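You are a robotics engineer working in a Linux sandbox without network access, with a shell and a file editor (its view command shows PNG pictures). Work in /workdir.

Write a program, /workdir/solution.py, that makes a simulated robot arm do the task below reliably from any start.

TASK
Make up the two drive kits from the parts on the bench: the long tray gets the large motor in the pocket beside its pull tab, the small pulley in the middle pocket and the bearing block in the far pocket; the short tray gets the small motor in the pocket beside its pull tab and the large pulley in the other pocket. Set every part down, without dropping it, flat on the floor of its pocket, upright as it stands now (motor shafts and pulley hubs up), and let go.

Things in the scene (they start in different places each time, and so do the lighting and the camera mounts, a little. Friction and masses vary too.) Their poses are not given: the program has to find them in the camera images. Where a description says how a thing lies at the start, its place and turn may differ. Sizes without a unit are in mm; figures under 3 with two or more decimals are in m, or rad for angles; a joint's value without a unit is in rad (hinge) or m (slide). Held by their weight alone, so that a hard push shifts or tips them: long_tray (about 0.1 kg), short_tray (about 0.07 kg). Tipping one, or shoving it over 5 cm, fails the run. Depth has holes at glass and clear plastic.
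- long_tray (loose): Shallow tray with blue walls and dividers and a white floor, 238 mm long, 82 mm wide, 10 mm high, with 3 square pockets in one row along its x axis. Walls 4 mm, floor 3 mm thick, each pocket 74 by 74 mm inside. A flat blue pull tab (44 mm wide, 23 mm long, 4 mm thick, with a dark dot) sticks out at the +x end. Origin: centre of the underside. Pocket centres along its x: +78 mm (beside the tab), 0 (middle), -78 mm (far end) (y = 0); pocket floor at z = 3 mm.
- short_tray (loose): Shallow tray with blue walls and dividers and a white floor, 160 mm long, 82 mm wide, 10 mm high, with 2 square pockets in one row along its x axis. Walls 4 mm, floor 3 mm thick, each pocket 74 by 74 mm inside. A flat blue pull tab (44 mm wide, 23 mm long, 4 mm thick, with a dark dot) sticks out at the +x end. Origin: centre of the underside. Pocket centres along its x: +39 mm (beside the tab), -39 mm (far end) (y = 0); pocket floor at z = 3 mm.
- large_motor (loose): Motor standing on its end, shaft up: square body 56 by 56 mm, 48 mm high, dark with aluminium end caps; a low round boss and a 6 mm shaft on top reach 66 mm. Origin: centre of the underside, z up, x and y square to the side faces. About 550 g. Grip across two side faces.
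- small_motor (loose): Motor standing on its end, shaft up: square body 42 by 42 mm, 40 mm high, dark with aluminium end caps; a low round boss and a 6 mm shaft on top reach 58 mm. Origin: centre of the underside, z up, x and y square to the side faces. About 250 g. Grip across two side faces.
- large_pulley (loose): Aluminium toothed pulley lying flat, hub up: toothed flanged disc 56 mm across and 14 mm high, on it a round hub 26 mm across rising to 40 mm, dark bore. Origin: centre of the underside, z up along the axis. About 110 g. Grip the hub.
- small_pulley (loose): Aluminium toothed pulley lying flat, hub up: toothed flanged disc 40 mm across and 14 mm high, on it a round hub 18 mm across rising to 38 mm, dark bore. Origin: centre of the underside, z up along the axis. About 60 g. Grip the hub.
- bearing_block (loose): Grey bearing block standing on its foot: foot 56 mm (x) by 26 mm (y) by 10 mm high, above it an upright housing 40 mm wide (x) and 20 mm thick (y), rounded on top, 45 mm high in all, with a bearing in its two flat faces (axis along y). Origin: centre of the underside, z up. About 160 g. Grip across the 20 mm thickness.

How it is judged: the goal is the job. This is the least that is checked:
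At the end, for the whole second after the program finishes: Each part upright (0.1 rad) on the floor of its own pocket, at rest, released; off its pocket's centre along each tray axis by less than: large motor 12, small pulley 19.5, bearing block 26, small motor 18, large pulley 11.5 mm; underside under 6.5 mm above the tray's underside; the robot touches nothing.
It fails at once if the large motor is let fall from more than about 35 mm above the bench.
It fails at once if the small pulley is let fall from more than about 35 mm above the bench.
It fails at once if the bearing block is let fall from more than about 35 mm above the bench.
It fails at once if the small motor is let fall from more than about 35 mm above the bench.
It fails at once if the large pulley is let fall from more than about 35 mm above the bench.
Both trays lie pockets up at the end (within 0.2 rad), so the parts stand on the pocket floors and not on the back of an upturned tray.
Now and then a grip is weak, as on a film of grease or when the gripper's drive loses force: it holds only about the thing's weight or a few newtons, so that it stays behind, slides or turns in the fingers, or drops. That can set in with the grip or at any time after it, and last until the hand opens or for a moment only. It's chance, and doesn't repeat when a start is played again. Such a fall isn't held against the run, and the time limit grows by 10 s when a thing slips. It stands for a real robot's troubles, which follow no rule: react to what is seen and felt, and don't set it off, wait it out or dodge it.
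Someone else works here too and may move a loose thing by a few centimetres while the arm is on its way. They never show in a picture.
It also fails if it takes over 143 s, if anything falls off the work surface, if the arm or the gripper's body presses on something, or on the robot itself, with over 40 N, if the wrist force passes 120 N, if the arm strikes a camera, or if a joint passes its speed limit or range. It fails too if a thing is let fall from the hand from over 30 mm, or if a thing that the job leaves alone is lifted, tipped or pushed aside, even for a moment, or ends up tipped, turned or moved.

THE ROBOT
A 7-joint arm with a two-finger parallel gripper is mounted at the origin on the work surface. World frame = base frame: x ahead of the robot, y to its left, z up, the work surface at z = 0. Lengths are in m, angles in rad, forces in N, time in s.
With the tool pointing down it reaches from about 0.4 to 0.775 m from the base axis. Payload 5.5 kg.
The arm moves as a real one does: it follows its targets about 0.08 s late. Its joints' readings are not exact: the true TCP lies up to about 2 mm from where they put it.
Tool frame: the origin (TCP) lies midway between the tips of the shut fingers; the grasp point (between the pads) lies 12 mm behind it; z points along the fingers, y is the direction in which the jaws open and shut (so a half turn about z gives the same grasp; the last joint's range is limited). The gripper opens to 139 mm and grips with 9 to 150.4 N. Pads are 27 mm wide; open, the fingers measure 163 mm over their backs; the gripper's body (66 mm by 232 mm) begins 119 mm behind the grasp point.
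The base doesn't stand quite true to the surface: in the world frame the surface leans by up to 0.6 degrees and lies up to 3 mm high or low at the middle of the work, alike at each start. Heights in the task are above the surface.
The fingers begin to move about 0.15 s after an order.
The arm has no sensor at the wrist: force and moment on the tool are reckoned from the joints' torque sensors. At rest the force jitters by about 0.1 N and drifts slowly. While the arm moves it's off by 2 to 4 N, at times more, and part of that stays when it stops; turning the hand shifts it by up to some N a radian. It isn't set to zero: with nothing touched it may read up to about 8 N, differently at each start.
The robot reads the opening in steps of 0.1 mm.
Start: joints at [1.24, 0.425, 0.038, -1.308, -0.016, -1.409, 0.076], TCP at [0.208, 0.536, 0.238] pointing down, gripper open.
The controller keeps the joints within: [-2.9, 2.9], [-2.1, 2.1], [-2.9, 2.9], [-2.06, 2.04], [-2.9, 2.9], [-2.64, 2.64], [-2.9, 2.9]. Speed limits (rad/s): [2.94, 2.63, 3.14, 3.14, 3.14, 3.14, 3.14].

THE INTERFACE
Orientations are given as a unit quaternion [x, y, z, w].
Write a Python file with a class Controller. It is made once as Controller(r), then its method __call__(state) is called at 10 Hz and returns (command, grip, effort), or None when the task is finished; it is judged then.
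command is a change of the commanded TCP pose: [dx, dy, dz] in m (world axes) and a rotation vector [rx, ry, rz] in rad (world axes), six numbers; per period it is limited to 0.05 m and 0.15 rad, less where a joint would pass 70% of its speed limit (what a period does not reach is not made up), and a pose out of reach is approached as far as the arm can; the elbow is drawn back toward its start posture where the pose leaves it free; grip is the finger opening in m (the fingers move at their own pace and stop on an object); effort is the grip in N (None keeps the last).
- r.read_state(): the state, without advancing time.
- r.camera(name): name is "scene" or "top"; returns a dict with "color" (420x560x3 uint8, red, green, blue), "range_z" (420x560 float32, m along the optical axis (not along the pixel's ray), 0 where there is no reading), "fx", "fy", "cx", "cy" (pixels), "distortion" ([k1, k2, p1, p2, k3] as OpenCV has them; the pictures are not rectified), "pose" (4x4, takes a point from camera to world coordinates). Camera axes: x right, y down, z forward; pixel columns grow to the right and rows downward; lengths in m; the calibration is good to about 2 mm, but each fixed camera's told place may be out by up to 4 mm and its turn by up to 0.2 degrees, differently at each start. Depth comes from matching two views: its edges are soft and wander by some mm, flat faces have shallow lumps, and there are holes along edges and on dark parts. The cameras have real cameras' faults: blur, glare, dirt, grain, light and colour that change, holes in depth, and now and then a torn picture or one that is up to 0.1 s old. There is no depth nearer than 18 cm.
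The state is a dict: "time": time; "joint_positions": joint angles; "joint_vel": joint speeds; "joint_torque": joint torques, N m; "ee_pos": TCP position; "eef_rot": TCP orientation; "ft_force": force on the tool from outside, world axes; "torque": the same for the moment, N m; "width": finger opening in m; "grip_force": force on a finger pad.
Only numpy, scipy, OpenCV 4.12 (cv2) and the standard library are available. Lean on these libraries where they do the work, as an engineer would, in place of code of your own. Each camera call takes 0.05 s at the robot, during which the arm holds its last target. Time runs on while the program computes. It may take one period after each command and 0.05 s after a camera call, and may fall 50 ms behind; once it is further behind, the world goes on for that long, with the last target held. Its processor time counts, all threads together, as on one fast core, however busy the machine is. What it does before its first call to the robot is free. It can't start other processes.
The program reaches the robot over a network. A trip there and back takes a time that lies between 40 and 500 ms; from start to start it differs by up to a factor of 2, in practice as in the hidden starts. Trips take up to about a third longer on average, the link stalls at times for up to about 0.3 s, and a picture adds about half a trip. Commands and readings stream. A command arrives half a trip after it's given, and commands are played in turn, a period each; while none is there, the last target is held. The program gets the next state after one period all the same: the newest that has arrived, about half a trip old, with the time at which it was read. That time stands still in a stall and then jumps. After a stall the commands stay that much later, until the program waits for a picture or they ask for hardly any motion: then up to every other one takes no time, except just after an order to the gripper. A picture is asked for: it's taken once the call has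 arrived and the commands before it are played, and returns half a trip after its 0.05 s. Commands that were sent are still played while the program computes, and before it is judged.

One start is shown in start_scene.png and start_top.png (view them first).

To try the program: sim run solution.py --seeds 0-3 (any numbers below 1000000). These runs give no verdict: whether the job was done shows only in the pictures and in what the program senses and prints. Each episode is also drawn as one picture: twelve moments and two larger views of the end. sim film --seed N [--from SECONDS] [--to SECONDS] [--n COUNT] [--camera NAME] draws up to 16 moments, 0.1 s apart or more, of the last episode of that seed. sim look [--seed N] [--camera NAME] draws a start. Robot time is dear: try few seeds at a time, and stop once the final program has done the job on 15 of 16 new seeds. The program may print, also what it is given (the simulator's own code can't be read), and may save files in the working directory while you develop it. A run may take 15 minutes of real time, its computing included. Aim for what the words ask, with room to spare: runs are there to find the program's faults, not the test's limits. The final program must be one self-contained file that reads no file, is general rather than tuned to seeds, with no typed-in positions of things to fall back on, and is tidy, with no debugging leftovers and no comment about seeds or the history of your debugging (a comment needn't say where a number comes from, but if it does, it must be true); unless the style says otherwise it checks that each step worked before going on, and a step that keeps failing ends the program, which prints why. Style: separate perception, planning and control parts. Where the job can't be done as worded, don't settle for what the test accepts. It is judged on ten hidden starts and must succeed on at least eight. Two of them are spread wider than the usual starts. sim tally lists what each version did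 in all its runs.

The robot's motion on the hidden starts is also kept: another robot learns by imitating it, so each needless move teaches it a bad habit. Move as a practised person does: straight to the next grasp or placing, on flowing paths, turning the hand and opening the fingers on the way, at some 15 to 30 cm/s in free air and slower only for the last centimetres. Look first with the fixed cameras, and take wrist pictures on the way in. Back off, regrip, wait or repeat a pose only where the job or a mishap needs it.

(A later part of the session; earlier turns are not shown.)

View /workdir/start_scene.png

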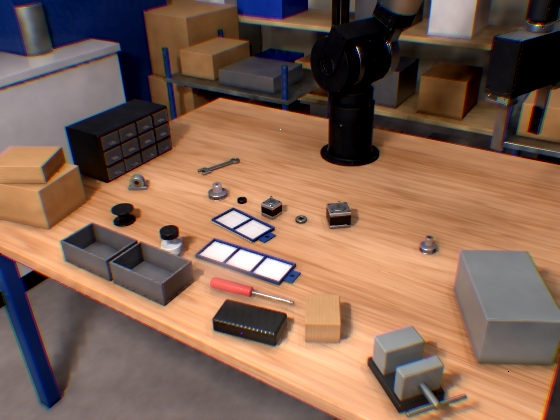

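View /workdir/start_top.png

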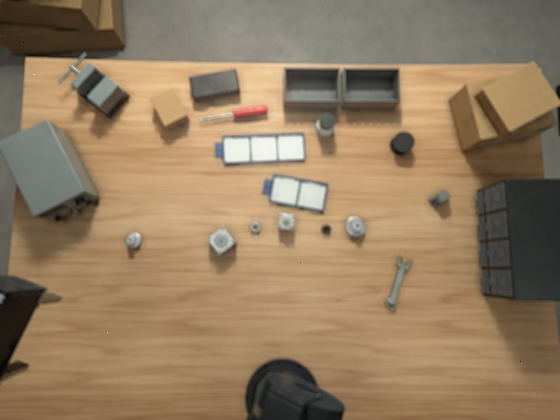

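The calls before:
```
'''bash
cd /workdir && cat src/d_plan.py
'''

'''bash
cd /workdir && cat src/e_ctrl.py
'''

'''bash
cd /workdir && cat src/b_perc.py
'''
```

```text
# ======================================================================================
# Planning
# ======================================================================================

# A tool pose is (x, y, height, yaw, tilt); tilt leans the hand about the jaws' axis, toward its own +x.

PERIOD = 0.1
FINGER_HALF_WIDTH, FINGER_THICKNESS = 0.0135, 0.013
BODY_HALF, BODY_START = np.array([0.033, 0.116]), 0.131
APPROACH_GAP, RELEASE_GAP = 0.016, 0.008    # room between each pad and the part
YAW_LIMIT = 2.45                            # of the hand against the direction in which the arm points
CRUISE_SPEED, LOOK_SPEED, ACCELERATION = 0.28, 0.07, 0.7
TURN_LEVER, TILT_LEVER = 0.21, 0.4          # path length that one radian counts for


@dataclass(frozen=True)
class Grasp:
    grip: Grip
    yaw: float
    tilt: float
    gap: float

    @property
    def height(self):
        """Of the TCP over the part's underside; a tilted finger's corner reaches lower than it."""
        return self.grip.height + FINGER_HALF_WIDTH * abs(np.sin(self.tilt))

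    @property
    def opening(self):
        return self.grip.width + 2 * self.gap


def clearance(obstacles, xy, floor, grasp):
    """Sideways room between the obstacles and a hand that comes straight down to a place."""
    local = (obstacles[:, :2] - xy) @ turn(grasp.yaw)
    over_tips = obstacles[:, 2] - floor - grasp.grip.height
    lean = np.tan(grasp.tilt) * np.maximum(over_tips, 0) / 2
    to_finger = np.hypot(np.maximum(np.abs(local[:, 0] - lean) - np.abs(lean) - FINGER_HALF_WIDTH, 0),
                         np.maximum(np.abs(local[:, 1]) - grasp.opening / 2 - FINGER_THICKNESS, 0))
    to_body = np.linalg.norm(np.maximum(np.abs(local - [BODY_START * np.sin(grasp.tilt), 0]) - BODY_HALF, 0), axis=1)
    body_bottom = BODY_START * np.cos(grasp.tilt) - BODY_HALF[0] * abs(np.sin(grasp.tilt))
    return np.append(to_finger[over_tips > -0.005], to_body[over_tips > body_bottom - 0.01]).min(initial=0.05)


def nearby(obstacles, xy):
    return obstacles[(np.linalg.norm(obstacles[:, :2] - xy, axis=1) < np.where(obstacles[:, 2] > 0.11, 0.17, 0.1))]


def crowding(room):
    """Cost of little room, in units of one radian of turning."""
    return 12 * max(1 - room / 0.018, 0) ** 2


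def reachable_yaws(xy, base, step):
    heading = np.arctan2(xy[1], xy[0])
    first = heading + wrap(base - heading, step)
    return [yaw for yaw in first + step * np.arange(-20, 21) if abs(yaw - heading) < YAW_LIMIT]


def place_options(world, part, grasp):
    """Hand yaws at which a held part fits its pocket, each with the cost of little room around it."""
    pocket = world.pocket(part)
    obstacles = nearby(world.obstacles(part), pocket[:2])
    yaws = reachable_yaws(pocket, pocket[2], np.pi / 2) if part.period else reachable_yaws(pocket, grasp.yaw, np.pi / 8)
    released = (replace(grasp, yaw=yaw, gap=RELEASE_GAP) for yaw in yaws)
    return [(hand.yaw, crowding(clearance(obstacles, pocket[:2], Tray.FLOOR, hand))) for hand in released]


def best_place(part, pick_yaw, options, doubt):
    """Cost and yaw of the best way to set a part down: little turning, room, little effect of the cameras' error."""
    play = (Tray.POCKET - max(part.size[:2])) / 2

    def cost(yaw, crowded):
        effect = np.outer(turn(yaw)[:, 0], turn(pick_yaw)[:, 0]) - np.eye(2)
        return abs(yaw - pick_yaw) + crowded + 6 * np.trace(effect @ doubt @ effect.T) / play ** 2

    return min((cost(*option), option[0]) for option in options)


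def choose_place_yaw(world, part, grasp):
    return best_place(part, grasp.yaw, place_options(world, part, grasp), world.offset_doubt())[1]


def choose_grasp(world, part, yaw):
    """The grasp with the least turning, on the way to it and on to the pocket, that leaves the hand room.

    The hand stays upright and opens wide unless something is in the way.
    """
    pose, doubt = world.poses[part], world.offset_doubt()
    obstacles = nearby(world.obstacles(part), pose[:2])
    best_cost, best = np.inf, None
    for grip, tilt, gap in itertools.product(part.grips, (0.0, 0.3, -0.3), (APPROACH_GAP, 0.011)):
        penalty = grip.penalty + 8 * abs(tilt) + 150 * (APPROACH_GAP - gap)
        if penalty >= best_cost:
            continue
        places = place_options(world, part, Grasp(grip, yaw, tilt, gap))
        for pick in reachable_yaws(pose, pose[2] + grip.yaw if part.period else yaw, part.period or np.pi / 8):
            grasp, cost = Grasp(grip, pick, tilt, gap), penalty + 1.1 * abs(pick - yaw)
            if cost < best_cost:
                cost += crowding(clearance(obstacles, pose[:2], world.floors[part], grasp))
                cost += best_place(part, pick, places, doubt)[0]
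            if cost < best_cost:
                best_cost, best = cost, grasp
    return best


def plan_standing_up(world, part, yaw):
    """Two moves, each a pair of tool poses (take, put), that stand a fallen part up.

    The first lays it on a bare spot, square to the arm, where the hand can lean both ways.
    The second takes it with the hand leaning one way and puts it down with the hand leaning the other.
    """
    fallen, pose, obstacles = FALLEN[part], world.poses[part], world.obstacles(part)
    slant = np.pi / 4

    def hold(pose, where, floor, tilt):
        xy = pose[:2] + turn(pose[2])[:, 0] * (where[0] - part.size[2] / 2)
        return np.array([*xy, floor + where[1], pose[2], tilt])

    def room(spot, heading):
        grasps = (Grasp(Grip(fallen.width, 0.0), heading + np.pi / 2, tilt, APPROACH_GAP) for tilt in (slant, -slant))
        return min(clearance(obstacles, spot, 0.0, grasp) for grasp in grasps)

    polar = grid((0.42, -0.5), (0.52, 0.5), 0.05).reshape(-1, 2)
    spots = polar[:, :1] * np.column_stack([np.cos(polar[:, 1]), np.sin(polar[:, 1])])
    costs = 10 * world.busyness(spots, 0.055) + 2 * np.linalg.norm(spots - pose[:2], axis=1)
    costs += [crowding(room(spot, heading) / 2) for spot, heading in zip(spots, polar[:, 1])]
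    spot, heading = spots[costs.argmin()], polar[costs.argmin(), 1]

    # The hand may be turned half a turn against the part; its lean then changes sign.
    take = hold(pose, fallen.flat_hold, world.floors[part], 0.0)
    take[3] = min(reachable_yaws(pose, pose[2], np.pi), key=lambda option: abs(option - yaw))
    sign = np.sign(np.cos(take[3] - pose[2]))
    hand = min(reachable_yaws(spot, heading + np.pi / 2, np.pi), key=lambda option: abs(option - take[3]))
    laid = np.append(spot, hand if sign > 0 else hand + np.pi)
    lay, retake = hold(laid, fallen.flat_hold, 0.0, 0.0), hold(laid, fallen.slanted_hold, 0.0, sign * slant)
    lay[3] = retake[3] = hand
    return (take, lay), (retake, np.array([*spot, fallen.slanted_hold[0], hand, -sign * slant]))


def screens(world, front, back):
    """Whether one part stands in the scene camera's line of sight to another."""
    eye = world.cameras["scene"].origin
    toward = eye[:2] - world.poses[back][:2]
    slope = eye[2] / np.linalg.norm(toward)
    ahead, aside = (world.poses[front][:2] - world.poses[back][:2]) @ turn(np.arctan2(toward[1], toward[0]))
    return abs(aside) < 0.8 * (front.radius + back.radius) and 0 < ahead < front.radius + back.radius + 0.045 / slope


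def choose_order(world, parts, start):
    """Order of work with short travel.  Parts in front go before those they hide, and the ones that
    fit their pockets tightly go late, when the earlier placings have shown the cameras' error."""
    hides = [(a, b) for a, b in itertools.permutations(parts, 2) if screens(world, a, b)]
    pockets = {part: world.pocket(part)[:2] for part in parts}

    def cost(order):
        ends = [start[:2]] + [pockets[part] for part in order]
        total = sum(np.linalg.norm(world.poses[part][:2] - end) for part, end in zip(order, ends))
        total += sum(0.4 for a, b in hides if order.index(a) > order.index(b))
        done = len(PARTS) - len(parts)
        return total + sum(0.3 * max(2 - done - k, 0) for k, part in enumerate(order) if min(part.size[:2]) > 0.05)

    return list(min(itertools.permutations(parts), key=cost))


def upper_hull(x, y):
    """The lowest arch without dips that lies on or over the points (x, y)."""
    points = np.column_stack([np.append(x, x[[0, -1]]), np.append(y, [-1, -1])])
    corners = sorted(k for k in spatial.ConvexHull(points).vertices if k < len(x))
    return np.interp(x, x[corners], y[corners])


def path_lengths(path):
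    return np.append(0, np.cumsum(np.linalg.norm(np.diff(path, axis=0) * [1, 1, 1, TURN_LEVER, TILT_LEVER], axis=1)))


def resample(path, lengths, wanted):
    return np.column_stack([np.interp(wanted, lengths, column) for column in path.T])


def plan_path(obstacles, start, goal, leave_at, arrive_at, radius, hang=0.0):
    """Rounded path of tool poses: up to `leave_at`, over the obstacles, down from `arrive_at`.

    `radius` is the half width of fingers and load, and `hang` is how far the load reaches below the finger tips.
    """
    share = np.linspace(0, 1, 41)
    xy = start[:2] + share[:, None] * (goal[:2] - start[:2])
    distance = np.linalg.norm(xy, axis=1)
    inner = min(REACH[0] + 0.01, distance[0], distance[-1])
    xy *= np.maximum(inner / distance, 1)[:, None]
    near = obstacles[np.all((obstacles[:, :2] > xy.min(0) - 0.14) & (obstacles[:, :2] < xy.max(0) + 0.14), axis=1)]
    gaps = np.hypot(near[:, 0] - xy[:, :1], near[:, 1] - xy[:, 1:])
    # Well over what is on the line, just over what might be moved onto it, and the gripper's body over all.
    rules = ((radius + 0.012, hang + 0.026), (radius + 0.035, hang + 0.006), (0.135, 0.04 - BODY_START))
    height = np.hstack([np.where(gaps < within, near[:, 2] + over, 0) for within, over in rules]).max(axis=1, initial=0)
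    height[0], height[-1] = max(height[0], leave_at, start[2]), max(height[-1], arrive_at, goal[2])
    across = np.column_stack([xy, upper_hull(share, height), start[3:] + share[:, None] * (goal[3:] - start[3:])])
    corners = np.vstack([start, across, goal])
    lengths = path_lengths(corners)
    count = max(int(lengths[-1] / 0.001), 4)
    path = resample(corners, lengths, np.linspace(0, lengths[-1], count))
    sigma = min(16, count / 4)
    path = np.pad(path, ((count - 1, count - 1), (0, 0)), mode="reflect", reflect_type="odd")
    return ndimage.gaussian_filter1d(path, sigma, axis=0)[count - 1:2 * count - 1]


def straight_path(start, goal):
    return np.linspace(start, goal, 60)


def split_at_height(path, height):
    """The path up to where it last sinks through `height`, and the rest."""
    above = np.flatnonzero(path[:, 2] >= height)
    k = min(above[-1], len(path) - 2) if len(above) else 0
    return path[:k + 1], path[k:]


def time_path(path, first_speed=0.0, last_speed=0.0, top_speed=CRUISE_SPEED, acceleration=ACCELERATION):
    """One pose per period along a path, within the limits of speed and acceleration."""
    lengths = path_lengths(path)
    if len(path) < 3 or lengths[-1] < 1e-4:
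        return path[-1:]
    steps = np.maximum(np.diff(lengths), 1e-9)
    heading = np.diff(path[:, :3], axis=0) / steps[:, None]
    bend = np.linalg.norm(np.diff(heading, axis=0), axis=1) / steps[1:]
    speed = np.minimum(top_speed, np.sqrt(1.2 / np.maximum(np.pad(bend, 1, mode="edge"), 1e-6)))
    speed[0], speed[-1] = min(first_speed, speed[0]), min(last_speed, speed[-1])
    gain = 2 * acceleration * lengths
    square = np.minimum.accumulate(speed ** 2 - gain) + gain
    square = np.minimum.accumulate((square + gain)[::-1])[::-1] - gain
    speed = np.sqrt(np.maximum(square, 1e-6))
    times = np.append(0, np.cumsum(2 * steps / (speed[1:] + speed[:-1])))
    ticks = int(np.ceil(times[-1] / PERIOD))
    return resample(path, times, np.linspace(0, times[-1], ticks + 1)[1:])
```

```text
# ======================================================================================
# Control
# ======================================================================================

class Mishap(Exception):
    """A step went wrong in a way that another try may mend; the text says how."""


class TooLow(Mishap):
    """The fingers met more than the place to be gripped, so the part may stand on something."""


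@dataclass
class Placing:
    """What is needed to judge a part that has been set down, and to learn from it."""
    seen_before: np.ndarray
    picked: np.ndarray
    placed: np.ndarray
    plain: bool    # taken from a flat surface, and felt to bear firmly on the pocket's floor


class Arm:
    """Motions and gripper actions, as generators that yield one command per period.

    Poses are tool poses in the robot's frame.
    """

    def __init__(self, state):
        self.state, self.fresh, self.still = state, True, True
        self.rotation = Rotation.from_quat(state["eef_rot"])
        x_axis = self.rotation.apply([1, 0, 0])
        self.target = np.array([*state["ee_pos"], np.arctan2(x_axis[1], x_axis[0]), 0.0])
        self.velocity = np.zeros(5)    # per period
        self.opening, self.effort = state["width"], 30.0
        self.held_width = None
        self.grip_faltered = False
        self.forces = deque([state["ft_force"][2]], maxlen=7)

    def update(self, state):
        self.fresh = state["time"] > self.state["time"]
        moved = max(np.linalg.norm(state["ee_pos"] - self.state["ee_pos"]), abs(state["width"] - self.state["width"]))
        self.still = self.fresh and moved < 0.001
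        self.state = state
        self.forces.append(state["ft_force"][2])
        if self.held_width is not None and self.squeeze < 0.8:
            self.grip_faltered = True

    @property
    def pose(self):
        """The measured position, with the commanded turn."""
        return np.append(self.state["ee_pos"], self.target[3:])

    @property
    def astray(self):
        return np.linalg.norm(self.pose - self.target) > 0.004

    @property
    def slipped(self):
        return self.held_width is not None and abs(self.state["width"] - self.held_width) > 0.004

    def step(self, target):
        rotation = Rotation.from_euler("xyz", [np.pi, target[4], target[3]])
        command = np.append(target[:3] - self.target[:3], (rotation * self.rotation.inv()).as_rotvec())
        self.velocity, self.target, self.rotation = target - self.target, np.array(target), rotation
        yield command, self.opening, self.effort

    def wait(self, periods=1):
        for _ in range(periods):
            yield from self.step(self.target)

    def wait_until(self, done, periods=20):
        for _ in range(periods):
            if done():
                return True
            yield from self.wait()
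        return done()

    def brake(self):
        """Stop along the way, but at once if going down: there may be something under the fingers now."""
        velocity = self.velocity.copy()
        velocity[2] = max(velocity[2], 0)
        for share in (0.6, 0.25):
            yield from self.step(self.at_z(max(self.target[2], self.pose[2])) + share * velocity)

    def settle(self):
        """Wait for arm and fingers to stand, and take note of any motion that the robot has cut short."""
        yield from self.wait(2)
        yield from self.wait_until(lambda: self.still)
        if self.astray and np.linalg.norm(self.state["ft_force"]) < 20:
            self.target, self.rotation = self.pose, Rotation.from_quat(self.state["eef_rot"])

    def follow(self, poses):
        """Go through poses; stop if the load slips."""
        for pose in poses:
            yield from self.step(pose)
            if self.slipped:
                yield from self.brake()
                raise Mishap("it slipped in the fingers")

    def descend(self, poses, free_force):
        """Go down through poses.  Returns False, having stopped pressing, if something is in the way."""
        for pose in poses:
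            yield from self.follow([pose])
            if self.state["ft_force"][2] - free_force > 10:
                yield from self.step(self.at_z(self.pose[2]))
                return False
        return True

    def touch_down(self, free_force, expected, lowest):
        """Creep down until the load is carried from below, or to `lowest`.  Returns the TCP's z there,
        and whether the contact was felt through a sound grip.

        A weak grip slides at a few newtons, so near the expected height a small step in the force counts too.
        """
        creeping = deque(maxlen=4)
        for _ in range(120):
            z, force = self.pose[2], self.state["ft_force"][2]
            caught_up = z - self.target[2] < 0.0052
            soft_step = len(creeping) > 1 and force - np.median(creeping) > 2.3 and z < expected + 0.001
            if z < lowest or caught_up and (force - free_force > 6 or soft_step):
                return z, z >= lowest and not self.grip_faltered
            if caught_up and self.fresh:
                creeping.append(force)
            # The target stays just under the arm, so that a late reading cannot make it press hard.
            pace, lead = (0.0007, 0.0028) if z < expected + 0.003 else (0.0012, 0.0038)
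            yield from self.follow([self.at_z(min(self.target[2], max(self.target[2] - pace, z - lead)))])
        raise Failure("the arm does not get down to the surface")

    def at_z(self, z):
        return np.array([*self.target[:2], z, *self.target[3:]])

    def start_closing(self, effort):
        self.opening, self.effort = 0.0, effort
        yield from self.wait()

    @property
    def squeeze(self):
        """The grip force as a share of the one asked for."""
        return self.state["grip_force"] / self.effort

    def finish_closing(self, width):
        """Wait for a firm grip on something `width` wide."""
        yield from self.wait_until(lambda: self.squeeze > 0.6 and self.state["width"] < width + 0.002, 12)
        reached = self.state["width"]
        if abs(reached - width) > 0.002:
            raise (TooLow if reached > width else Mishap)(f"the fingers closed to {reached * 1000:.1f} mm")
        if self.squeeze < 0.6:
            raise Mishap("the grip is weak")
        self.held_width, self.grip_faltered = reached, False

    def release(self, gap):
        """Stop pressing down and open the fingers by `gap` on each side."""
        width = self.state["width"]
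        self.held_width, self.opening = None, width + 2 * gap
        yield from self.step(self.at_z(max(self.target[2], self.pose[2] + 0.0005)))
        if not (yield from self.wait_until(lambda: self.state["width"] > width + 0.0003 and self.squeeze < 0.3)):
            raise Failure("the fingers do not open")


class Controller:
    """The job, as a script that is advanced by one command per call."""

    MAX_TRIES = 6

    def __init__(self, r):
        self.robot = r
        self.arm = self.world = None
        self.todo = list(PARTS)
        self.tries = Counter()
        self.unseen = {}         # the Placing of each part that is set down and not yet seen in its pocket
        self.chores = deque()    # picture checks that can wait, done while the arm moves
        self.script = self.run()

    def __call__(self, state):
        if self.arm is None:
            self.arm = Arm(state)
        else:
            self.arm.update(state)
        for _ in range(min(len(self.chores), 2)):
            scene, thing = self.chores.popleft()
            if self.world.keep_track(scene, thing):
                self.say(f"the {thing.name} has moved")
        return next(self.script, None)

    def say(self, text):
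        print(f"{self.arm.state['time']:5.1f} s: {text}")

    def run(self):
        try:
            self.survey()
            while self.todo:
                while self.todo:
                    yield from self.transfer(choose_order(self.world, self.todo, self.here())[0])
                yield from self.rise(0.11)
                yield from self.final_check()
            self.say("both kits are made up")
        except Failure as failure:
            self.say(f"stopped: {failure}")

    def transfer(self, part):
        """Put one part into its pocket, trying again after a mishap."""
        lift = 0.0
        while True:
            self.tries[part] += 1
            if self.tries[part] > self.MAX_TRIES:
                raise Failure(f"the {part.name} is not in its pocket after {self.MAX_TRIES} tries")
            try:
                if self.world.lying[part]:
                    yield from self.stand_up(part)
                    continue
                grasp = yield from self.pick(part)
                yield from self.place(part, grasp)
                self.todo.remove(part)
                return
            except Mishap as mishap:
                self.say(f"{part.name}: {mishap}")
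                yield from self.let_go(part)
                yield from self.find_again(part)
                if self.world.floors[part] and self.world.in_pocket(part, -0.001):
                    self.todo.remove(part)
                    return
                if isinstance(mishap, TooLow):
                    lift = min(lift + 0.005, 0.01)
                self.world.floors[part] += lift

    # ---- looking

    def frames(self, name, count):
        return [self.robot.camera(name) for _ in range(count)]

    def survey(self):
        for retries_left in (2, 1, 0):
            frames = {"top": self.frames("top", 3), "scene": self.frames("scene", 2)}
            try:
                self.world = World(frames)
                return
            except Failure:
                if not retries_left:
                    raise

    def look(self, *names, count=1):
        self.chores.clear()
        frames = {name: self.frames(name, count) for name in names}
        return [self.world.view(name, shots) for name, shots in frames.items()]

    def glance(self, part):
        """One scene picture on the way; what it shows of the other loose things is worked out later."""
        scene, = self.look("scene")
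        self.chores.extend((scene, thing) for thing in [*TRAYS, *self.todo] if thing is not part)
        return scene

    def confirm_placings(self, views):
        """Tick off the parts that are seen in their pockets, and learn the cameras' error from them."""
        world = self.world
        for part, placing in list(self.unseen.items()):
            verdict, match = world.check_part(views, part)
            if verdict == THERE:
                world.poses[part][:2] = match.pose[:2]
                if world.in_pocket(part, 0.004 if placing.plain else -0.001):
                    del self.unseen[part]
                    if placing.plain:
                        world.learn_offset(placing.seen_before, placing.picked, placing.placed, match.pose[:2])
                    off_centre = np.linalg.norm(world.off_pocket(part))
                    self.say(f"the {part.name} is in its pocket, {off_centre * 1000:.0f} mm off centre")

    def final_check(self):
        """Look at every pocket; a part that is not in its own goes back on the list."""
        world = self.world
        yield from self.arm.wait()
        views = self.look("top", "scene", count=2)
        for tray in TRAYS:
            world.keep_track(views[1], tray)
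        self.confirm_placings(views)
        for part in PARTS:
            verdict, _ = world.check_part(views, part)
            if verdict != GONE and part not in self.unseen:
                continue
            self.unseen.pop(part, None)
            self.say(f"the {part.name} is not seen where it was put")
            yield from self.find_again(part)
            if not world.in_pocket(part, -0.001):
                self.todo.append(part)
                return

    def find_again(self, part):
        """Find a part whose place is in doubt: from where the arm is, or else with the arm out of the way."""
        world = self.world
        for attempt in range(3):
            if attempt == 1:
                yield from self.stand_aside()
            yield from self.arm.settle()
            views = self.look("top", "scene", count=3 if attempt else 2)
            for tray in TRAYS:
                world.keep_track(views[1], tray)
            # Which way a fallen part points is only sure from above.
            if world.find_part(views, part) and (attempt or not world.lying[part]):
                self.say(f"the {part.name} is found {'lying' if world.lying[part] else 'standing'}")
                self.chores.extend((views[1], other) for other in self.todo if other is not part)
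                return
        raise Failure(f"the {part.name} is nowhere to be seen in a pose in which it can be taken")

    # ---- moving

    def here(self):
        return self.world.from_robot(self.arm.target)

    def timed(self, path, *speeds):
        return self.world.to_robot(time_path(path, *speeds))

    def rise(self, height):
        start = self.here()
        if start[2] < height:
            yield from self.arm.follow(self.timed(straight_path(start, np.array([*start[:2], height, *start[3:]]))))

    def stand_aside(self, hang=0.0):
        """Swing the arm out of the top camera's view of the place where it is."""
        start = self.here()
        heading = np.arctan2(start[1], start[0])
        swing = -0.8 if heading > 0.25 else 0.8
        goal = np.array([*(0.45 * turn(heading + swing)[:, 0]), 0.2, start[3] + swing, 0.0])
        yield from self.arm.follow(self.timed(plan_path(self.world.obstacles(), start, goal, 0.11, 0.2, 0.06, hang)))

    def pick(self, part):
        """Go to a part, looking on the way in whether it is still there, and grip it."""
        world, arm = self.world, self.arm
        start = self.here()
        grasp = choose_grasp(world, part, start[3])
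        look_height = world.floors[part] + part.size[2] + 0.012

        def path_to(grasp, start, obstacles, leave_at, arrive_at):
            goal = np.array([*world.poses[part][:2], world.floors[part] + grasp.height, grasp.yaw, grasp.tilt])
            return plan_path(obstacles, start, goal, leave_at, arrive_at, grasp.opening / 2 + FINGER_THICKNESS)

        path = path_to(grasp, start, world.obstacles(), 0.05, look_height + 0.015)
        approach, descent = split_at_height(path, look_height)
        for pose in self.timed(approach, 0.0, LOOK_SPEED):
            # The fingers take their new opening once they are clear of the last part.
            if pose[2] > 0.09 or np.linalg.norm(pose[:2] - world.offset - start[:2]) > 0.005:
                arm.opening = grasp.opening
            yield from arm.step(pose)
        arm.opening = grasp.opening

        verdict, _ = world.check_part([self.glance(part)], part)
        if verdict == GONE:
            views = self.look("scene", count=2)
            if world.check_part(views, part)[0] == GONE:
                if not world.relocate_part(views, part):
                    raise Mishap("it is no longer where it was")
                self.say(f"the {part.name} has moved")
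                start = self.here()
                grasp = choose_grasp(world, part, start[3])
                arm.opening = grasp.opening
                descent = path_to(grasp, start, world.obstacles(part), start[2], look_height + 0.008)
        speed = 0.03 if verdict == HIDDEN else 0.05 if self.tries[part] > 1 else 0.12
        if not (yield from arm.descend(self.timed(descent, LOOK_SPEED, 0.0, speed), np.median(arm.forces))):
            raise TooLow("the fingers met something on the way down")

        yield from arm.start_closing(part.effort)
        if self.unseen:    # the arm stands anyway while the fingers close
            views = self.look("top", "scene")
            yield from arm.wait()
            self.confirm_placings(views)
        yield from arm.finish_closing(grasp.grip.width)
        if arm.astray:
            yield from arm.settle()
        return grasp

    def place(self, part, grasp):
        """Carry the held part to its pocket, looking on the way in whether the tray is still there, and set it down."""
        world, arm, tray = self.world, self.arm, part.tray
        seen_before, picked = world.poses[part][:2].copy(), arm.pose
        rest = Tray.FLOOR + grasp.height
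        radius = max(part.radius, grasp.grip.width / 2 + FINGER_THICKNESS)

        def path_to_pocket(leave_at, arrive_at):
            goal = np.array([*world.pocket(part)[:2], rest + 0.003, choose_place_yaw(world, part, grasp), grasp.tilt])
            return plan_path(world.obstacles(part), self.here(), goal, leave_at, arrive_at, radius, grasp.height)

        def carry(leave_at):
            approach, remainder = split_at_height(path_to_pocket(leave_at, rest + 0.045), rest + 0.028)
            yield from arm.follow(self.timed(approach, 0.0, LOOK_SPEED))
            return remainder

        # The finger tips clear the part's top before they go sideways, in case the part has stayed behind.
        descent = yield from carry(max(world.floors[part] + part.size[2] + 0.015, rest + 0.04))
        if world.check_tray(self.glance(part), tray) == GONE:
            scene, = self.look("scene", count=2)
            if world.check_tray(scene, tray) == GONE:
                self.say(f"the {tray.name} has moved")
                if world.relocate_tray(scene, tray):
                    descent = path_to_pocket(rest + 0.03, rest + 0.035)
                else:
                    yield from self.stand_aside(grasp.height)
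                    if not any(world.relocate_tray(view, tray, 0.1) for view in self.look("top", "scene", count=3)):
                        raise Failure(f"the {tray.name} is nowhere to be seen")
                    descent = yield from carry(0.0)

        # A part taken off a wall, or one whose grip has faltered, may not hang at the planned height.
        perched = world.floors[part] > Tray.FLOOR
        speed, free_force = 0.025 if arm.grip_faltered or perched else 0.07, np.median(arm.forces)
        yield from arm.descend(self.timed(descent, LOOK_SPEED, 0.012, speed, 0.3), free_force)
        expected = world.to_robot(descent[-1])[2] - 0.003
        touch, felt = yield from arm.touch_down(free_force, expected, expected - (0.005 if perched else 0.0018))
        placed = arm.pose
        yield from arm.release(RELEASE_GAP)
        world.poses[part] = np.append(world.from_robot(placed)[:2], placed[3] - grasp.grip.yaw)
        world.floors[part] = Tray.FLOOR
        if touch > expected + 0.0045:
            raise Mishap("it touched down above the pocket's floor")
        self.unseen[part] = Placing(seen_before, picked, placed, felt and not perched and touch < expected + 0.0025)

    def stand_up(self, part):
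        """Put a fallen part back on its underside, on the bench."""
        world, arm, width = self.world, self.arm, FALLEN[part].width

        def travel(goal, obstacles, above):
            path = plan_path(obstacles, self.here(), goal, 0.085, 0.085, radius=0.06, hang=0.03)
            approach, descent = split_at_height(path, above)
            yield from arm.follow(self.timed(approach, 0.0, 0.03))
            free_force = np.median(arm.forces)
            return (yield from arm.descend(self.timed(descent, 0.03, 0.0, 0.03), free_force)), free_force

        for take, put in plan_standing_up(world, part, self.here()[3]):
            arm.opening = width + 2 * APPROACH_GAP
            arrived, _ = yield from travel(take, world.obstacles(), world.floors[part] + part.size[1] + 0.012)
            if not arrived:
                raise TooLow("the fingers met something on the way down")
            yield from arm.start_closing(part.effort)
            yield from arm.finish_closing(width)
            _, free_force = yield from travel(put + [0, 0, 0.006, 0, 0], world.obstacles(part), put[2] + 0.02)
            expected = world.to_robot(put)[2]
            yield from arm.touch_down(free_force, expected, expected - 0.004)
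            yield from arm.release(APPROACH_GAP)
            world.poses[part], world.floors[part] = np.append(put[:2], put[3]), 0.0
        start = self.here()
        upright = np.array([*start[:2], 0.1, start[3], 0.0])
        yield from arm.follow(self.timed(plan_path(world.obstacles(), start, upright, 0.1, 0.1, radius=0.06)))
        yield from self.find_again(part)

    def let_go(self, part):
        """After a mishap: set down whatever is still in the fingers, open them, and rise clear."""
        world, arm = self.world, self.arm
        carrying, arm.held_width = arm.held_width is not None, None
        if carrying:
            yield from arm.settle()
            if arm.state["width"] > 0.003:
                free_force, bench = np.median(arm.forces), arm.target[2] - self.here()[2]
                yield from arm.touch_down(free_force, bench, bench + 0.012)
            world.poses[part] = np.append(self.here()[:2], world.poses[part][2])
        if arm.opening == 0 and arm.state["width"] > 0.003:
            yield from arm.release(RELEASE_GAP)
        yield from self.rise(part.size[2] + 0.035)
```

```text
# ======================================================================================
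# Perception
# ======================================================================================

WORK_AREA = np.array([[0.22, -0.62], [0.86, 0.62]])
WORK_CENTRE = np.array([0.55, 0.0])
REACH = (0.40, 0.775)
WALL_LINE_HEIGHT = 0.0045    # where a tray wall looks darkest


def blur(image, sigma):
    return cv2.GaussianBlur(image, (0, 0), sigma)


def grow(mask, radius):
    kernel = cv2.getStructuringElement(cv2.MORPH_ELLIPSE, (2 * radius + 1, 2 * radius + 1))
    return cv2.dilate(mask.astype(np.uint8), kernel) > 0


def sample(image, pixels, interpolation=cv2.INTER_LINEAR, outside=0.0):
    """Image values at a 2-D array of (column, row) positions."""
    return cv2.remap(image, np.ascontiguousarray(pixels, np.float32), None, interpolation, borderValue=outside)


def correlate(images, templates):
    """Sum of the cross-correlations of each image with its template."""
    image, template = (np.dstack(layers).astype(np.float32) for layers in (images, templates))
    return cv2.matchTemplate(image, template, cv2.TM_CCORR)


def grid(low, high, step):
    """Regular lattice of bench points, indexed [along x, along y]."""
    axes = [np.arange(a, b + step / 2, step) for a, b in zip(low, high)]
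    return np.stack(np.meshgrid(*axes, indexing="ij"), -1)


def at_height(xy, height):
    xy = np.asarray(xy, float)
    return np.concatenate([xy, np.full(xy.shape[:-1] + (1,), height)], -1)


class Camera:
    """Geometry of a fixed camera, levelled on the bench so that z is the height above it."""

    def __init__(self, frames):
        first = frames[0]
        self.matrix = np.array([[first["fx"], 0, first["cx"]], [0, first["fy"], first["cy"]], [0, 0, 1]])
        self.distortion = np.asarray(first["distortion"], float)
        rows, columns = first["range_z"].shape
        pixels = grid((0, 0), (rows - 1, columns - 1), 1.0)[..., ::-1].reshape(-1, 1, 2)
        flat = cv2.undistortPoints(pixels.astype(np.float32), self.matrix, self.distortion)
        self.rays = np.dstack([flat.reshape(rows, columns, 2), np.ones((rows, columns), np.float32)])
        self.rotation, self.origin = np.array(first["pose"][:3, :3]), np.array(first["pose"][:3, 3])
        self.plane = self._fit_bench(frames)
        lean = Rotation.from_rotvec([-self.plane[1], self.plane[0], 0]).as_matrix()
        self.origin = lean @ (self.origin - [*WORK_CENTRE, self.plane[2]]) + [*WORK_CENTRE, 0]
        self.rotation = lean @ self.rotation

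    def _fit_bench(self, frames):
        """Slopes along x and y and height at the work centre, in the robot's frame."""
        points = np.concatenate([(self.rays[::3, ::3] * f["range_z"][::3, ::3, None]).reshape(-1, 3) for f in frames])
        points = points @ self.rotation.T + self.origin
        points = points[np.all(np.abs(points - [*WORK_CENTRE, 0]) < [0.3, 0.45, 0.025], axis=1)]
        terms = at_height(points[:, :2] - WORK_CENTRE, 1.0)
        plane = np.array([0, 0, np.median(points[:, 2])])
        for band in (0.012, 0.007, 0.006, 0.006):
            near = np.abs(terms @ plane - points[:, 2]) < band
            plane = np.linalg.lstsq(terms[near], points[near, 2], rcond=None)[0]
        return plane

    def project(self, points):
        local = (np.asarray(points, float) - self.origin) @ self.rotation
        x, y = local[..., 0] / local[..., 2], local[..., 1] / local[..., 2]
        k1, k2, p1, p2, k3 = self.distortion
        r2 = x * x + y * y
        radial = 1 + r2 * (k1 + r2 * (k2 + r2 * k3))
        bent = np.stack([x * radial + 2 * p1 * x * y + p2 * (r2 + 2 * x * x),
                         y * radial + 2 * p2 * x * y + p1 * (r2 + 2 * y * y)], -1)
        return bent * self.matrix[[0, 1], [0, 1]] + self.matrix[:2, 2]

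    def move(self, shift, yaw=0.0, lift=0.0):
        """Correct the camera's pose: a turn about the work centre, a shift along the bench, a change of height."""
        xy = turn(yaw) @ (self.origin[:2] - WORK_CENTRE) + WORK_CENTRE + shift
        self.origin = np.append(xy, self.origin[2] + lift)
        self.rotation = Rotation.from_rotvec([0, 0, yaw]).as_matrix() @ self.rotation


def edge_field(colour, knee):
    """Edge direction as a double-angle vector whose length saturates, so that contrast hardly matters."""
    brightness = colour.mean(axis=2)
    channels = (np.log(brightness + 25), 2.0 * (colour[..., 0] - colour[..., 2]) / (2 * brightness + 25))
    field = 0
    for channel in channels:
        channel = blur(channel, 0.6)
        gx, gy = cv2.Scharr(channel, -1, 1, 0, scale=1 / 32), cv2.Scharr(channel, -1, 0, 1, scale=1 / 32)
        field = field + np.dstack([gx * gx - gy * gy, 2 * gx * gy])
    power = np.hypot(field[..., 0], field[..., 1]) + 1e-12
    strength = np.sqrt(power)
    if knee is None:
        knee = 0.01 + 3 * np.median(strength)
    return field * (strength / (strength + knee) / power)[..., None]


class View:
    """One or more frames of a camera, merged into a colour picture and a height per pixel."""

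    def __init__(self, camera, frames):
        self.camera = camera
        colours = [f["color"].astype(np.float32) for f in frames]
        if len(colours) == 3:    # the median leaves out a torn frame
            a, b, c = colours
            colours = [np.maximum(np.minimum(a, b), np.minimum(np.maximum(a, b), c))]
        self.colour = sum(colours) / len(colours)
        count = sum((f["range_z"] > 0).astype(np.float32) for f in frames)
        self.depth = sum(f["range_z"] for f in frames) / np.maximum(count, 1)
        self.valid = count > 0
        descent = camera.rays @ camera.rotation[2].astype(np.float32)
        self.height = np.where(self.valid, np.float32(camera.origin[2]) + descent * self.depth, np.float32(0))
        self.walls = np.zeros(self.valid.shape, bool)

    def mark_walls(self, points):
        """Note where tray walls are, so that their edges are not taken for a part's."""
        pixels = self.camera.project(np.vstack([at_height(points, z) for z in (0.002, 0.009)]))
        column, row = np.clip(np.round(pixels).astype(int), 0, np.array(self.walls.shape[::-1]) - 1).T
        self.walls[:] = False
        self.walls[row, column] = True
        self.walls = grow(self.walls, 2)

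    def points(self, window=np.s_[:, :]):
        local = self.camera.rays[window] * self.depth[window][..., None]
        return local @ self.camera.rotation.T.astype(np.float32) + self.camera.origin.astype(np.float32)

    def hidden(self, window, above, in_front_of=None):
        """Pixels of a window that are blocked: by something higher than `above`, by a wide hole in
        the depth, or by something that stands between the camera and a circle (centre, radius)."""
        height = cv2.medianBlur(np.ascontiguousarray(self.height[window]), 3)
        blocked = height > above
        if in_front_of:
            centre, radius = in_front_of
            toward = self.camera.origin[:2] - centre
            ahead = (self.points(window)[..., :2] - centre) @ (toward / (np.linalg.norm(toward) + 1e-9))
            ahead = cv2.medianBlur((ahead * self.valid[window]).astype(np.float32), 3)
            blocked |= (height > 0.022) & (ahead > radius)
        holes = cv2.erode((~self.valid[window]).astype(np.uint8), np.ones((7, 7), np.uint8))
        return grow(blocked, 3) | grow(holes, 5)


def render(solids, camera, window, position, rotation, fineness=2):
    """Ray-cast a shape: its nominal colour picture and its height picture in a pixel window."""
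    rays = camera.rays[window]
    shape = rays.shape[:2]
    rays = cv2.resize(rays, None, fx=fineness, fy=fineness, interpolation=cv2.INTER_LINEAR)
    fine_shape = rays.shape[:2]
    rays = rays.reshape(-1, 3).T
    direction = (rotation.T @ camera.rotation).astype(np.float32) @ rays + np.float32(1e-9)
    eye = rotation.T @ (camera.origin - position)
    nearest = np.full(rays.shape[1], np.inf, np.float32)
    colour = np.tile(np.float32(WOOD), (rays.shape[1], 1))
    for solid in solids:
        start, half = (eye - solid.centre).astype(np.float32)[:, None], np.float32(solid.half)[:, None]
        middle, span = -start / direction, np.abs(half / direction)
        enter, leave = middle - span, middle + span
        if solid.axis is not None:
            i, j = [k for k in range(3) if k != solid.axis]
            square = direction[i] ** 2 + direction[j] ** 2
            closest = -(start[i] * direction[i] + start[j] * direction[j]) / square
            miss = (start[i] * direction[j] - start[j] * direction[i]) ** 2 / square
            chord = np.sqrt(np.maximum(half[i] ** 2 - miss, 0) / square)
            enter[i] = enter[j] = closest - chord
            leave[i] = leave[j] = closest + chord
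        distance = enter.max(axis=0)
        hit = np.flatnonzero((distance < leave.min(axis=0)) & (distance < nearest))
        nearest[hit] = distance[hit]
        colour[hit] = np.float32([0.6, 0.75, 1.0])[enter[:, hit].argmax(axis=0), None] * np.float32(solid.colour)
    covered = np.isfinite(nearest)
    height = np.where(covered, camera.origin[2] + (camera.rotation[2] @ rays) * np.where(covered, nearest, 0), 0)
    layers = np.column_stack([colour, height]).astype(np.float32).reshape(*fine_shape, 4)
    layers = cv2.resize(layers, shape[::-1], interpolation=cv2.INTER_AREA)
    return layers[..., :3], np.ascontiguousarray(layers[..., 3])


class PartMatcher:
    """Compares renderings of a part with one view, for all positions within `reach` of `centre`."""

    DEPTH_BLUR, COLOUR_BLUR, MARGIN = 1.8, 0.7, 5

    def __init__(self, view, part, centre, reach, floor=0.0):
        self.view, self.part, self.centre, self.floor = view, part, np.array(centre[:2]), floor
        camera = view.camera
        radius = part.radius
        ring = radius * np.array([turn(a)[0] for a in np.arange(12) * np.pi / 6])
        outline = camera.project([at_height(self.centre + ring, floor + z) for z in (0, part.size[2])]).reshape(-1, 2)
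        low = np.floor(outline.min(0)).astype(int) - self.MARGIN
        high = np.ceil(outline.max(0)).astype(int) + self.MARGIN
        self.anchor = camera.project(at_height(self.centre, 0.025))
        corners = self.centre + reach * np.array([[1, 1], [1, -1], [-1, 1], [-1, -1]])
        pad = np.ceil(np.abs(camera.project(at_height(corners, 0.025)) - self.anchor).max(0)).astype(int) + 2
        limit = np.array(view.height.shape[::-1])
        outer_low, outer_high = np.maximum(low - pad, 0), np.minimum(high + pad, limit)
        self.usable = bool(np.all(low >= 0) and np.all(high <= limit))
        if not self.usable:
            return
        self.window = np.s_[low[1]:high[1], low[0]:high[0]]
        self.zero = low - outer_low
        outer = np.s_[outer_low[1]:outer_high[1], outer_low[0]:outer_high[0]]
        self.clear = ~view.hidden(outer, part.size[2] + 0.02, (self.centre, radius + min(reach, 0.04) + 0.012))
        self.plain = self.clear & ~view.walls[outer]
        self.edges = edge_field(view.colour[outer], None) * self.plain[..., None]
        self.edge_energy = (self.edges ** 2).sum(axis=2)
        self.known = self.clear & view.valid[outer]
        ground = view.height[outer][self.known & (view.height[outer] < 0.012)]
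        # Flat faces have shallow lumps in the depth, so heights are taken against the ground nearby.
        lump = np.percentile(ground, 40) - floor if len(ground) > 100 else 0.0
        self.height = (view.height[outer] - np.float32(lump)) * self.known

    def maps(self, yaw, offsets):
        """Edge agreement, relative height misfit and visible share, for each offset from the centre."""
        position, rotation = at_height(self.centre, self.floor), Rotation.from_rotvec([0, 0, yaw]).as_matrix()
        colour, height = render(self.part.solids, self.view.camera, self.window, position, rotation)
        edges = edge_field(blur(colour, self.COLOUR_BLUR), 0.05)
        energy = (edges ** 2).sum(axis=2)
        body = height > 0.002 + self.floor
        tight, wide = grow(body, 2), grow(body, 3)
        height = blur(np.maximum(height, np.float32(self.floor)), self.DEPTH_BLUR) * wide
        model_energy = np.maximum(correlate([self.plain], [energy]), 0.25 * energy.sum())
        picture_energy = np.maximum(correlate([self.edge_energy], [tight]), 1e-3)
        agreement = correlate([self.edges], [edges]) / np.sqrt(model_energy * picture_energy)
        volume = np.maximum(correlate([self.known], [height ** 2]), 1e-9)
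        misfit = (correlate([self.height ** 2, self.height], [wide, -2 * height]) + volume) / volume
        pixels = self.view.camera.project(at_height(self.centre + offsets, 0.025)) - self.anchor + self.zero
        return (sample(agreement, pixels, cv2.INTER_LANCZOS4), sample(np.clip(misfit, 0, 1), pixels, outside=1.0),
                sample(correlate([self.clear], [energy]) / energy.sum(), pixels))


@dataclass
class Match:
    pose: np.ndarray
    score: float
    seen: float            # share of the thing that the best camera could see
    misfit: float = 1.0    # of a part's height picture: 0 is perfect, 1 is as bad as an empty bench
    seen_at_centre: float = 0.0    # as `seen`, were the part at the centre of the search


def visibility_weight(share):
    return np.clip((share - 0.25) / 0.35, 0, 1)


def match_part(views, part, centre, yaws, reach, step, floor=0.0):
    """Best pose of a part within `reach` of `centre`, judged by all views that see it."""
    matchers = [m for m in (PartMatcher(v, part, centre, reach, floor) for v in views) if m.usable]
    if not matchers:
        return Match(np.array([*centre[:2], 0.0]), -1.0, 0.0)
    offsets = grid((-reach, -reach), (reach, reach), step)
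    results = []
    for yaw in yaws:
        agreement, misfit, share = np.array([m.maps(yaw, offsets) for m in matchers]).swapaxes(0, 1)
        weight = visibility_weight(share)
        score = (weight * (agreement - misfit + 0.2)).sum(0) / np.maximum(weight.sum(0), 1) - 0.2
        best = np.unravel_index(score.argmax(), score.shape)
        mean_misfit = ((weight + 1e-6) * misfit).sum(0) / (weight + 1e-6).sum(0)
        seen, middle = share.max(0), len(offsets) // 2
        pose = np.append(centre[:2] + offsets[best], yaw)
        results.append(Match(pose, score[best], seen[best], mean_misfit[best], seen[middle, middle]))
    k = int(np.argmax([r.score for r in results]))
    if 0 < k < len(results) - 1:    # the top of a parabola through the three best yaws
        before, here, after = (r.score for r in results[k - 1:k + 2])
        results[k].pose[2] += (yaws[1] - yaws[0]) * (after - before) / (2 * (2 * here - before - after) + 1e-9)
    return results[k]


def search_part(views, part, centre, reach):
    yaws = np.arange(0, part.period - 1e-6, np.pi / 10) if part.period else [0.0]
    return match_part(views, part, np.asarray(centre), yaws, reach, 0.002)


def refine_part(views, part, pose, reach=0.005, floor=0.0):
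    yaws = pose[2] + np.array([-0.2, -0.1, 0, 0.1, 0.2]) if part.period else [0.0]
    return match_part(views, part, pose, yaws, reach, max(0.0004, reach / 24), floor)


def find_blobs(view):
    """Centres of the free-standing humps on the bench that are about as big as a part."""
    weight = blur(view.valid.astype(np.float32), 1.0)
    height = blur(view.height, 1.0) / np.maximum(weight, 1e-3)
    smooth = blur(height, 1.5)
    points = view.points()
    inside = view.valid & np.all((points[..., :2] > WORK_AREA[0]) & (points[..., :2] < WORK_AREA[1]), axis=2)
    peaks = inside & (smooth == cv2.dilate(smooth, np.ones((9, 9), np.uint8))) & (smooth > 0.014) & (smooth < 0.062)
    centres = []
    for row, column in sorted(np.argwhere(peaks).tolist(), key=lambda p: -smooth[p[0], p[1]]):
        window = np.s_[max(row - 24, 0):row + 25, max(column - 24, 0):column + 25]
        labels, _ = ndimage.label(height[window] > 0.65 * smooth[row, column])
        label = labels[row - window[0].start, column - window[1].start]
        cap = points[window][(labels == label) & view.valid[window], :2]
        if label == 0 or len(cap) < 6 or height[window][labels == label].max() > 0.07:
            continue
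        centre = cap.mean(axis=0)
        if np.linalg.norm(cap - centre, axis=1).max() > 0.048:
            centre = points[row, column, :2]
            if len(cap) > 800:
                continue
        if np.linalg.norm(centre) < REACH[1] + 0.015 and all(np.linalg.norm(centre - c) > 0.018 for c in centres):
            centres.append(centre)
    return centres


def identify(top, scene, part, centre):
    """How well a hump passes for a part standing upright.  Poor fits are given up early."""
    centre = np.asarray(centre)
    matcher = PartMatcher(top, part, centre, 0.012)
    offsets = grid((-0.012, -0.012), (0.012, 0.012), 0.003)
    rough_yaws = np.arange(0, max(part.period, 0.1), 1.05)
    if not matcher.usable or all(matcher.maps(yaw, offsets)[1].min() > 0.45 for yaw in rough_yaws):
        return Match(np.append(centre, 0.0), -1.0, 0.0)
    match = search_part([top], part, centre, 0.012)
    if match.score > 0.25:
        side = match_part([scene], part, match.pose, [match.pose[2]], 0.010, 0.001)
        weight = float(side.seen_at_centre > 0.7)
        match.score = (match.score + weight * side.score) / (1 + weight)
    if part.solids[0].colour == METAL:
        match.score -= np.clip(0.7 - relative_brightness(top, match.pose[:2], part.size[2] - 0.015), 0, 0.3)
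    return match


def relative_brightness(view, centre, height):
    """Brightness of a thing's top over that of the bench around it."""
    grey = view.colour[..., 1]
    inner, outer = (sample(grey, view.camera.project(at_height(grid(centre - r, centre + r, r / 6), height)))
                    for r in (0.014, 0.07))
    return np.percentile(inner, 70) / (np.median(outer) + 1)


def find_screwdriver(top, scene):
    """Pose of the screwdriver, found by its red handle, or None."""
    red, green, blue = blur(top.colour, 1.0).transpose(2, 0, 1)
    redness = (red - 2 * green + blue) / (red + green + blue + 20) * (red > 1.2 * blue)
    redness *= (top.height > 0.01) & (top.height < 0.04)
    labels, count = ndimage.label(redness > max(0.1, 0.5 * np.sort(redness, axis=None)[-60]))
    if not count:
        return None
    handle = top.points()[labels == 1 + np.bincount(labels.ravel())[1:].argmax(), :2]
    if len(handle) < 40:
        return None
    centre, axes = cv2.PCACompute(handle, None)
    matches = []
    for axis in (axes[0], -axes[0]):
        start, yaw = centre[0] - SCREWDRIVER.solids[0].centre[0] * axis, np.arctan2(axis[1], axis[0])
        matches.append(match_part([top, scene], SCREWDRIVER, start, yaw + np.array([-0.04, 0, 0.04]), 0.008, 0.0008))
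    best = max(matches, key=lambda match: match.score)
    return best.pose if best.score > 0.1 else None


class TrayMatcher:
    """Finds a tray by its dark walls and its blue, in a view warped onto the bench."""

    def __init__(self, view, low, high, step):
        self.low, self.step, self.cells = np.asarray(low), step, grid(low, high, step)
        pixels = view.camera.project(at_height(self.cells, WALL_LINE_HEIGHT))
        first = np.maximum(np.floor(pixels.min((0, 1))).astype(int) - 8, 0)
        last = np.maximum(np.ceil(pixels.max((0, 1))).astype(int) + 8, first + 1)
        window = np.s_[first[1]:last[1], first[0]:last[0]]
        pixels = pixels - first
        colour = np.maximum(sample(blur(view.colour[window], 0.6), pixels, cv2.INTER_CUBIC), 0)
        self.clear = sample((~view.hidden(window, 0.022)).astype(np.float32), pixels)
        warm = colour[..., 0] + colour[..., 1]
        size = 2 * round(0.011 / step) + 1
        closed = cv2.morphologyEx(warm, cv2.MORPH_CLOSE, cv2.getStructuringElement(cv2.MORPH_ELLIPSE, (size, size)))
        self.ridge = np.sqrt(np.maximum(closed - warm, 0) / (closed + 20)) * self.clear
        self.blue = (colour[..., 2] - colour[..., 0]) / (colour[..., 2] + colour[..., 0] + 20)

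    def values(self, image, local_points, pose):
        cells = (local_points @ turn(pose[2]).T + pose[:2] - self.low) / self.step
        return sample(image, cells[None, :, ::-1])[0]

    def search(self, tray, yaws, taken=None):
        """Best pose up to a half turn.  `taken` is a tray, with its pose, that this one cannot overlap."""
        ridge = blur(self.ridge, 0.003 / self.step)
        if taken:
            other, pose = taken
            ridge = ridge * ~other.covers(pose, self.cells, 0.003)
        best = (-np.inf, None)
        for yaw in yaws:
            half = np.ceil(tray.half_extent(yaw, 0.012) / self.step).astype(int)
            local = grid(-half, half, 1.0) * self.step @ turn(yaw)
            x = np.abs(local[..., 0])
            end = tray.pockets * tray.PITCH / 2
            beyond = np.maximum(x - end, np.abs(local[..., 1]) - tray.PITCH / 2)
            to_wall = np.where(beyond > 0, beyond, np.minimum(-beyond, np.abs(wrap(x - end, tray.PITCH))))
            walls, near = np.exp(-0.5 * (to_wall / 0.004) ** 2), beyond < 0.012
            template = (walls - walls[near].mean()) * near / walls.sum()
            score = correlate([ridge], [template])
            cell = np.unravel_index(score.argmax(), score.shape)
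            if score[cell] > best[0]:
                best = (score[cell], np.append(self.low + (cell + half) * self.step, yaw))
        return best[1]

    def refine(self, tray, pose):
        """Centre the walls on the dark lines.  The score is the share of visible wall that shows as a line."""
        walls, ridge, scale = tray.wall_points(), blur(self.ridge, 0.002 / self.step), np.array([0.003, 0.003, 0.03])
        options = {"initial_simplex": np.vstack([np.zeros(3), np.eye(3)]), "xatol": 0.03, "fatol": 1.0}
        fit = optimize.minimize(lambda d: -self.values(ridge, walls, pose + d * scale).mean(), np.zeros(3),
                                method="Nelder-Mead", options=options)
        pose = pose + fit.x * scale
        clear = self.values(self.clear, walls, pose) > 0.9
        if not clear.any():
            return Match(pose, 0.0, 0.0)
        beside = np.mean([self.values(ridge, walls + d, pose) for d in ([0.01, 0.01], [-0.01, -0.01])], axis=0)
        shows = self.values(ridge, walls, pose) > 1.25 * beside + 0.02
        return Match(pose, float(shows[clear].mean()), float(clear.mean()))

    def tab_first(self, tray, pose):
        """The pose, turned by half a turn if the blue pull tab is at the other end."""
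        tab = grid((tray.length / 2 + 0.005, -0.016), (tray.length / 2 + 0.019, 0.016), 0.002).reshape(-1, 2)
        ahead, behind = (self.values(self.blue, side * tab, pose).mean() for side in (1, -1))
        return np.append(pose[:2], wrap(pose[2] + (np.pi if behind > ahead else 0)))


def track_tray(view, tray, pose, reach):
    """Look for a tray within `reach` of where it was; with no reach, only polish the pose."""
    swing = np.arange(-0.42, 0.43, 0.07) if reach else [0.0]
    half = np.max([tray.half_extent(pose[2] + a, 0.025) for a in swing], axis=0) + reach
    matcher = TrayMatcher(view, pose[:2] - half, pose[:2] + half, 0.0025 if reach else 0.0016)
    return matcher.refine(tray, matcher.search(tray, pose[2] + swing) if reach else pose)


def find_trays(view):
    matcher = TrayMatcher(view, *WORK_AREA, 0.003)
    found, taken = {}, None
    for tray in TRAYS:
        match = matcher.refine(tray, matcher.search(tray, np.arange(0, np.pi, 0.08), taken))
        match.pose = matcher.tab_first(tray, match.pose)
        found[tray], taken = match, (tray, match.pose)
    return found
```

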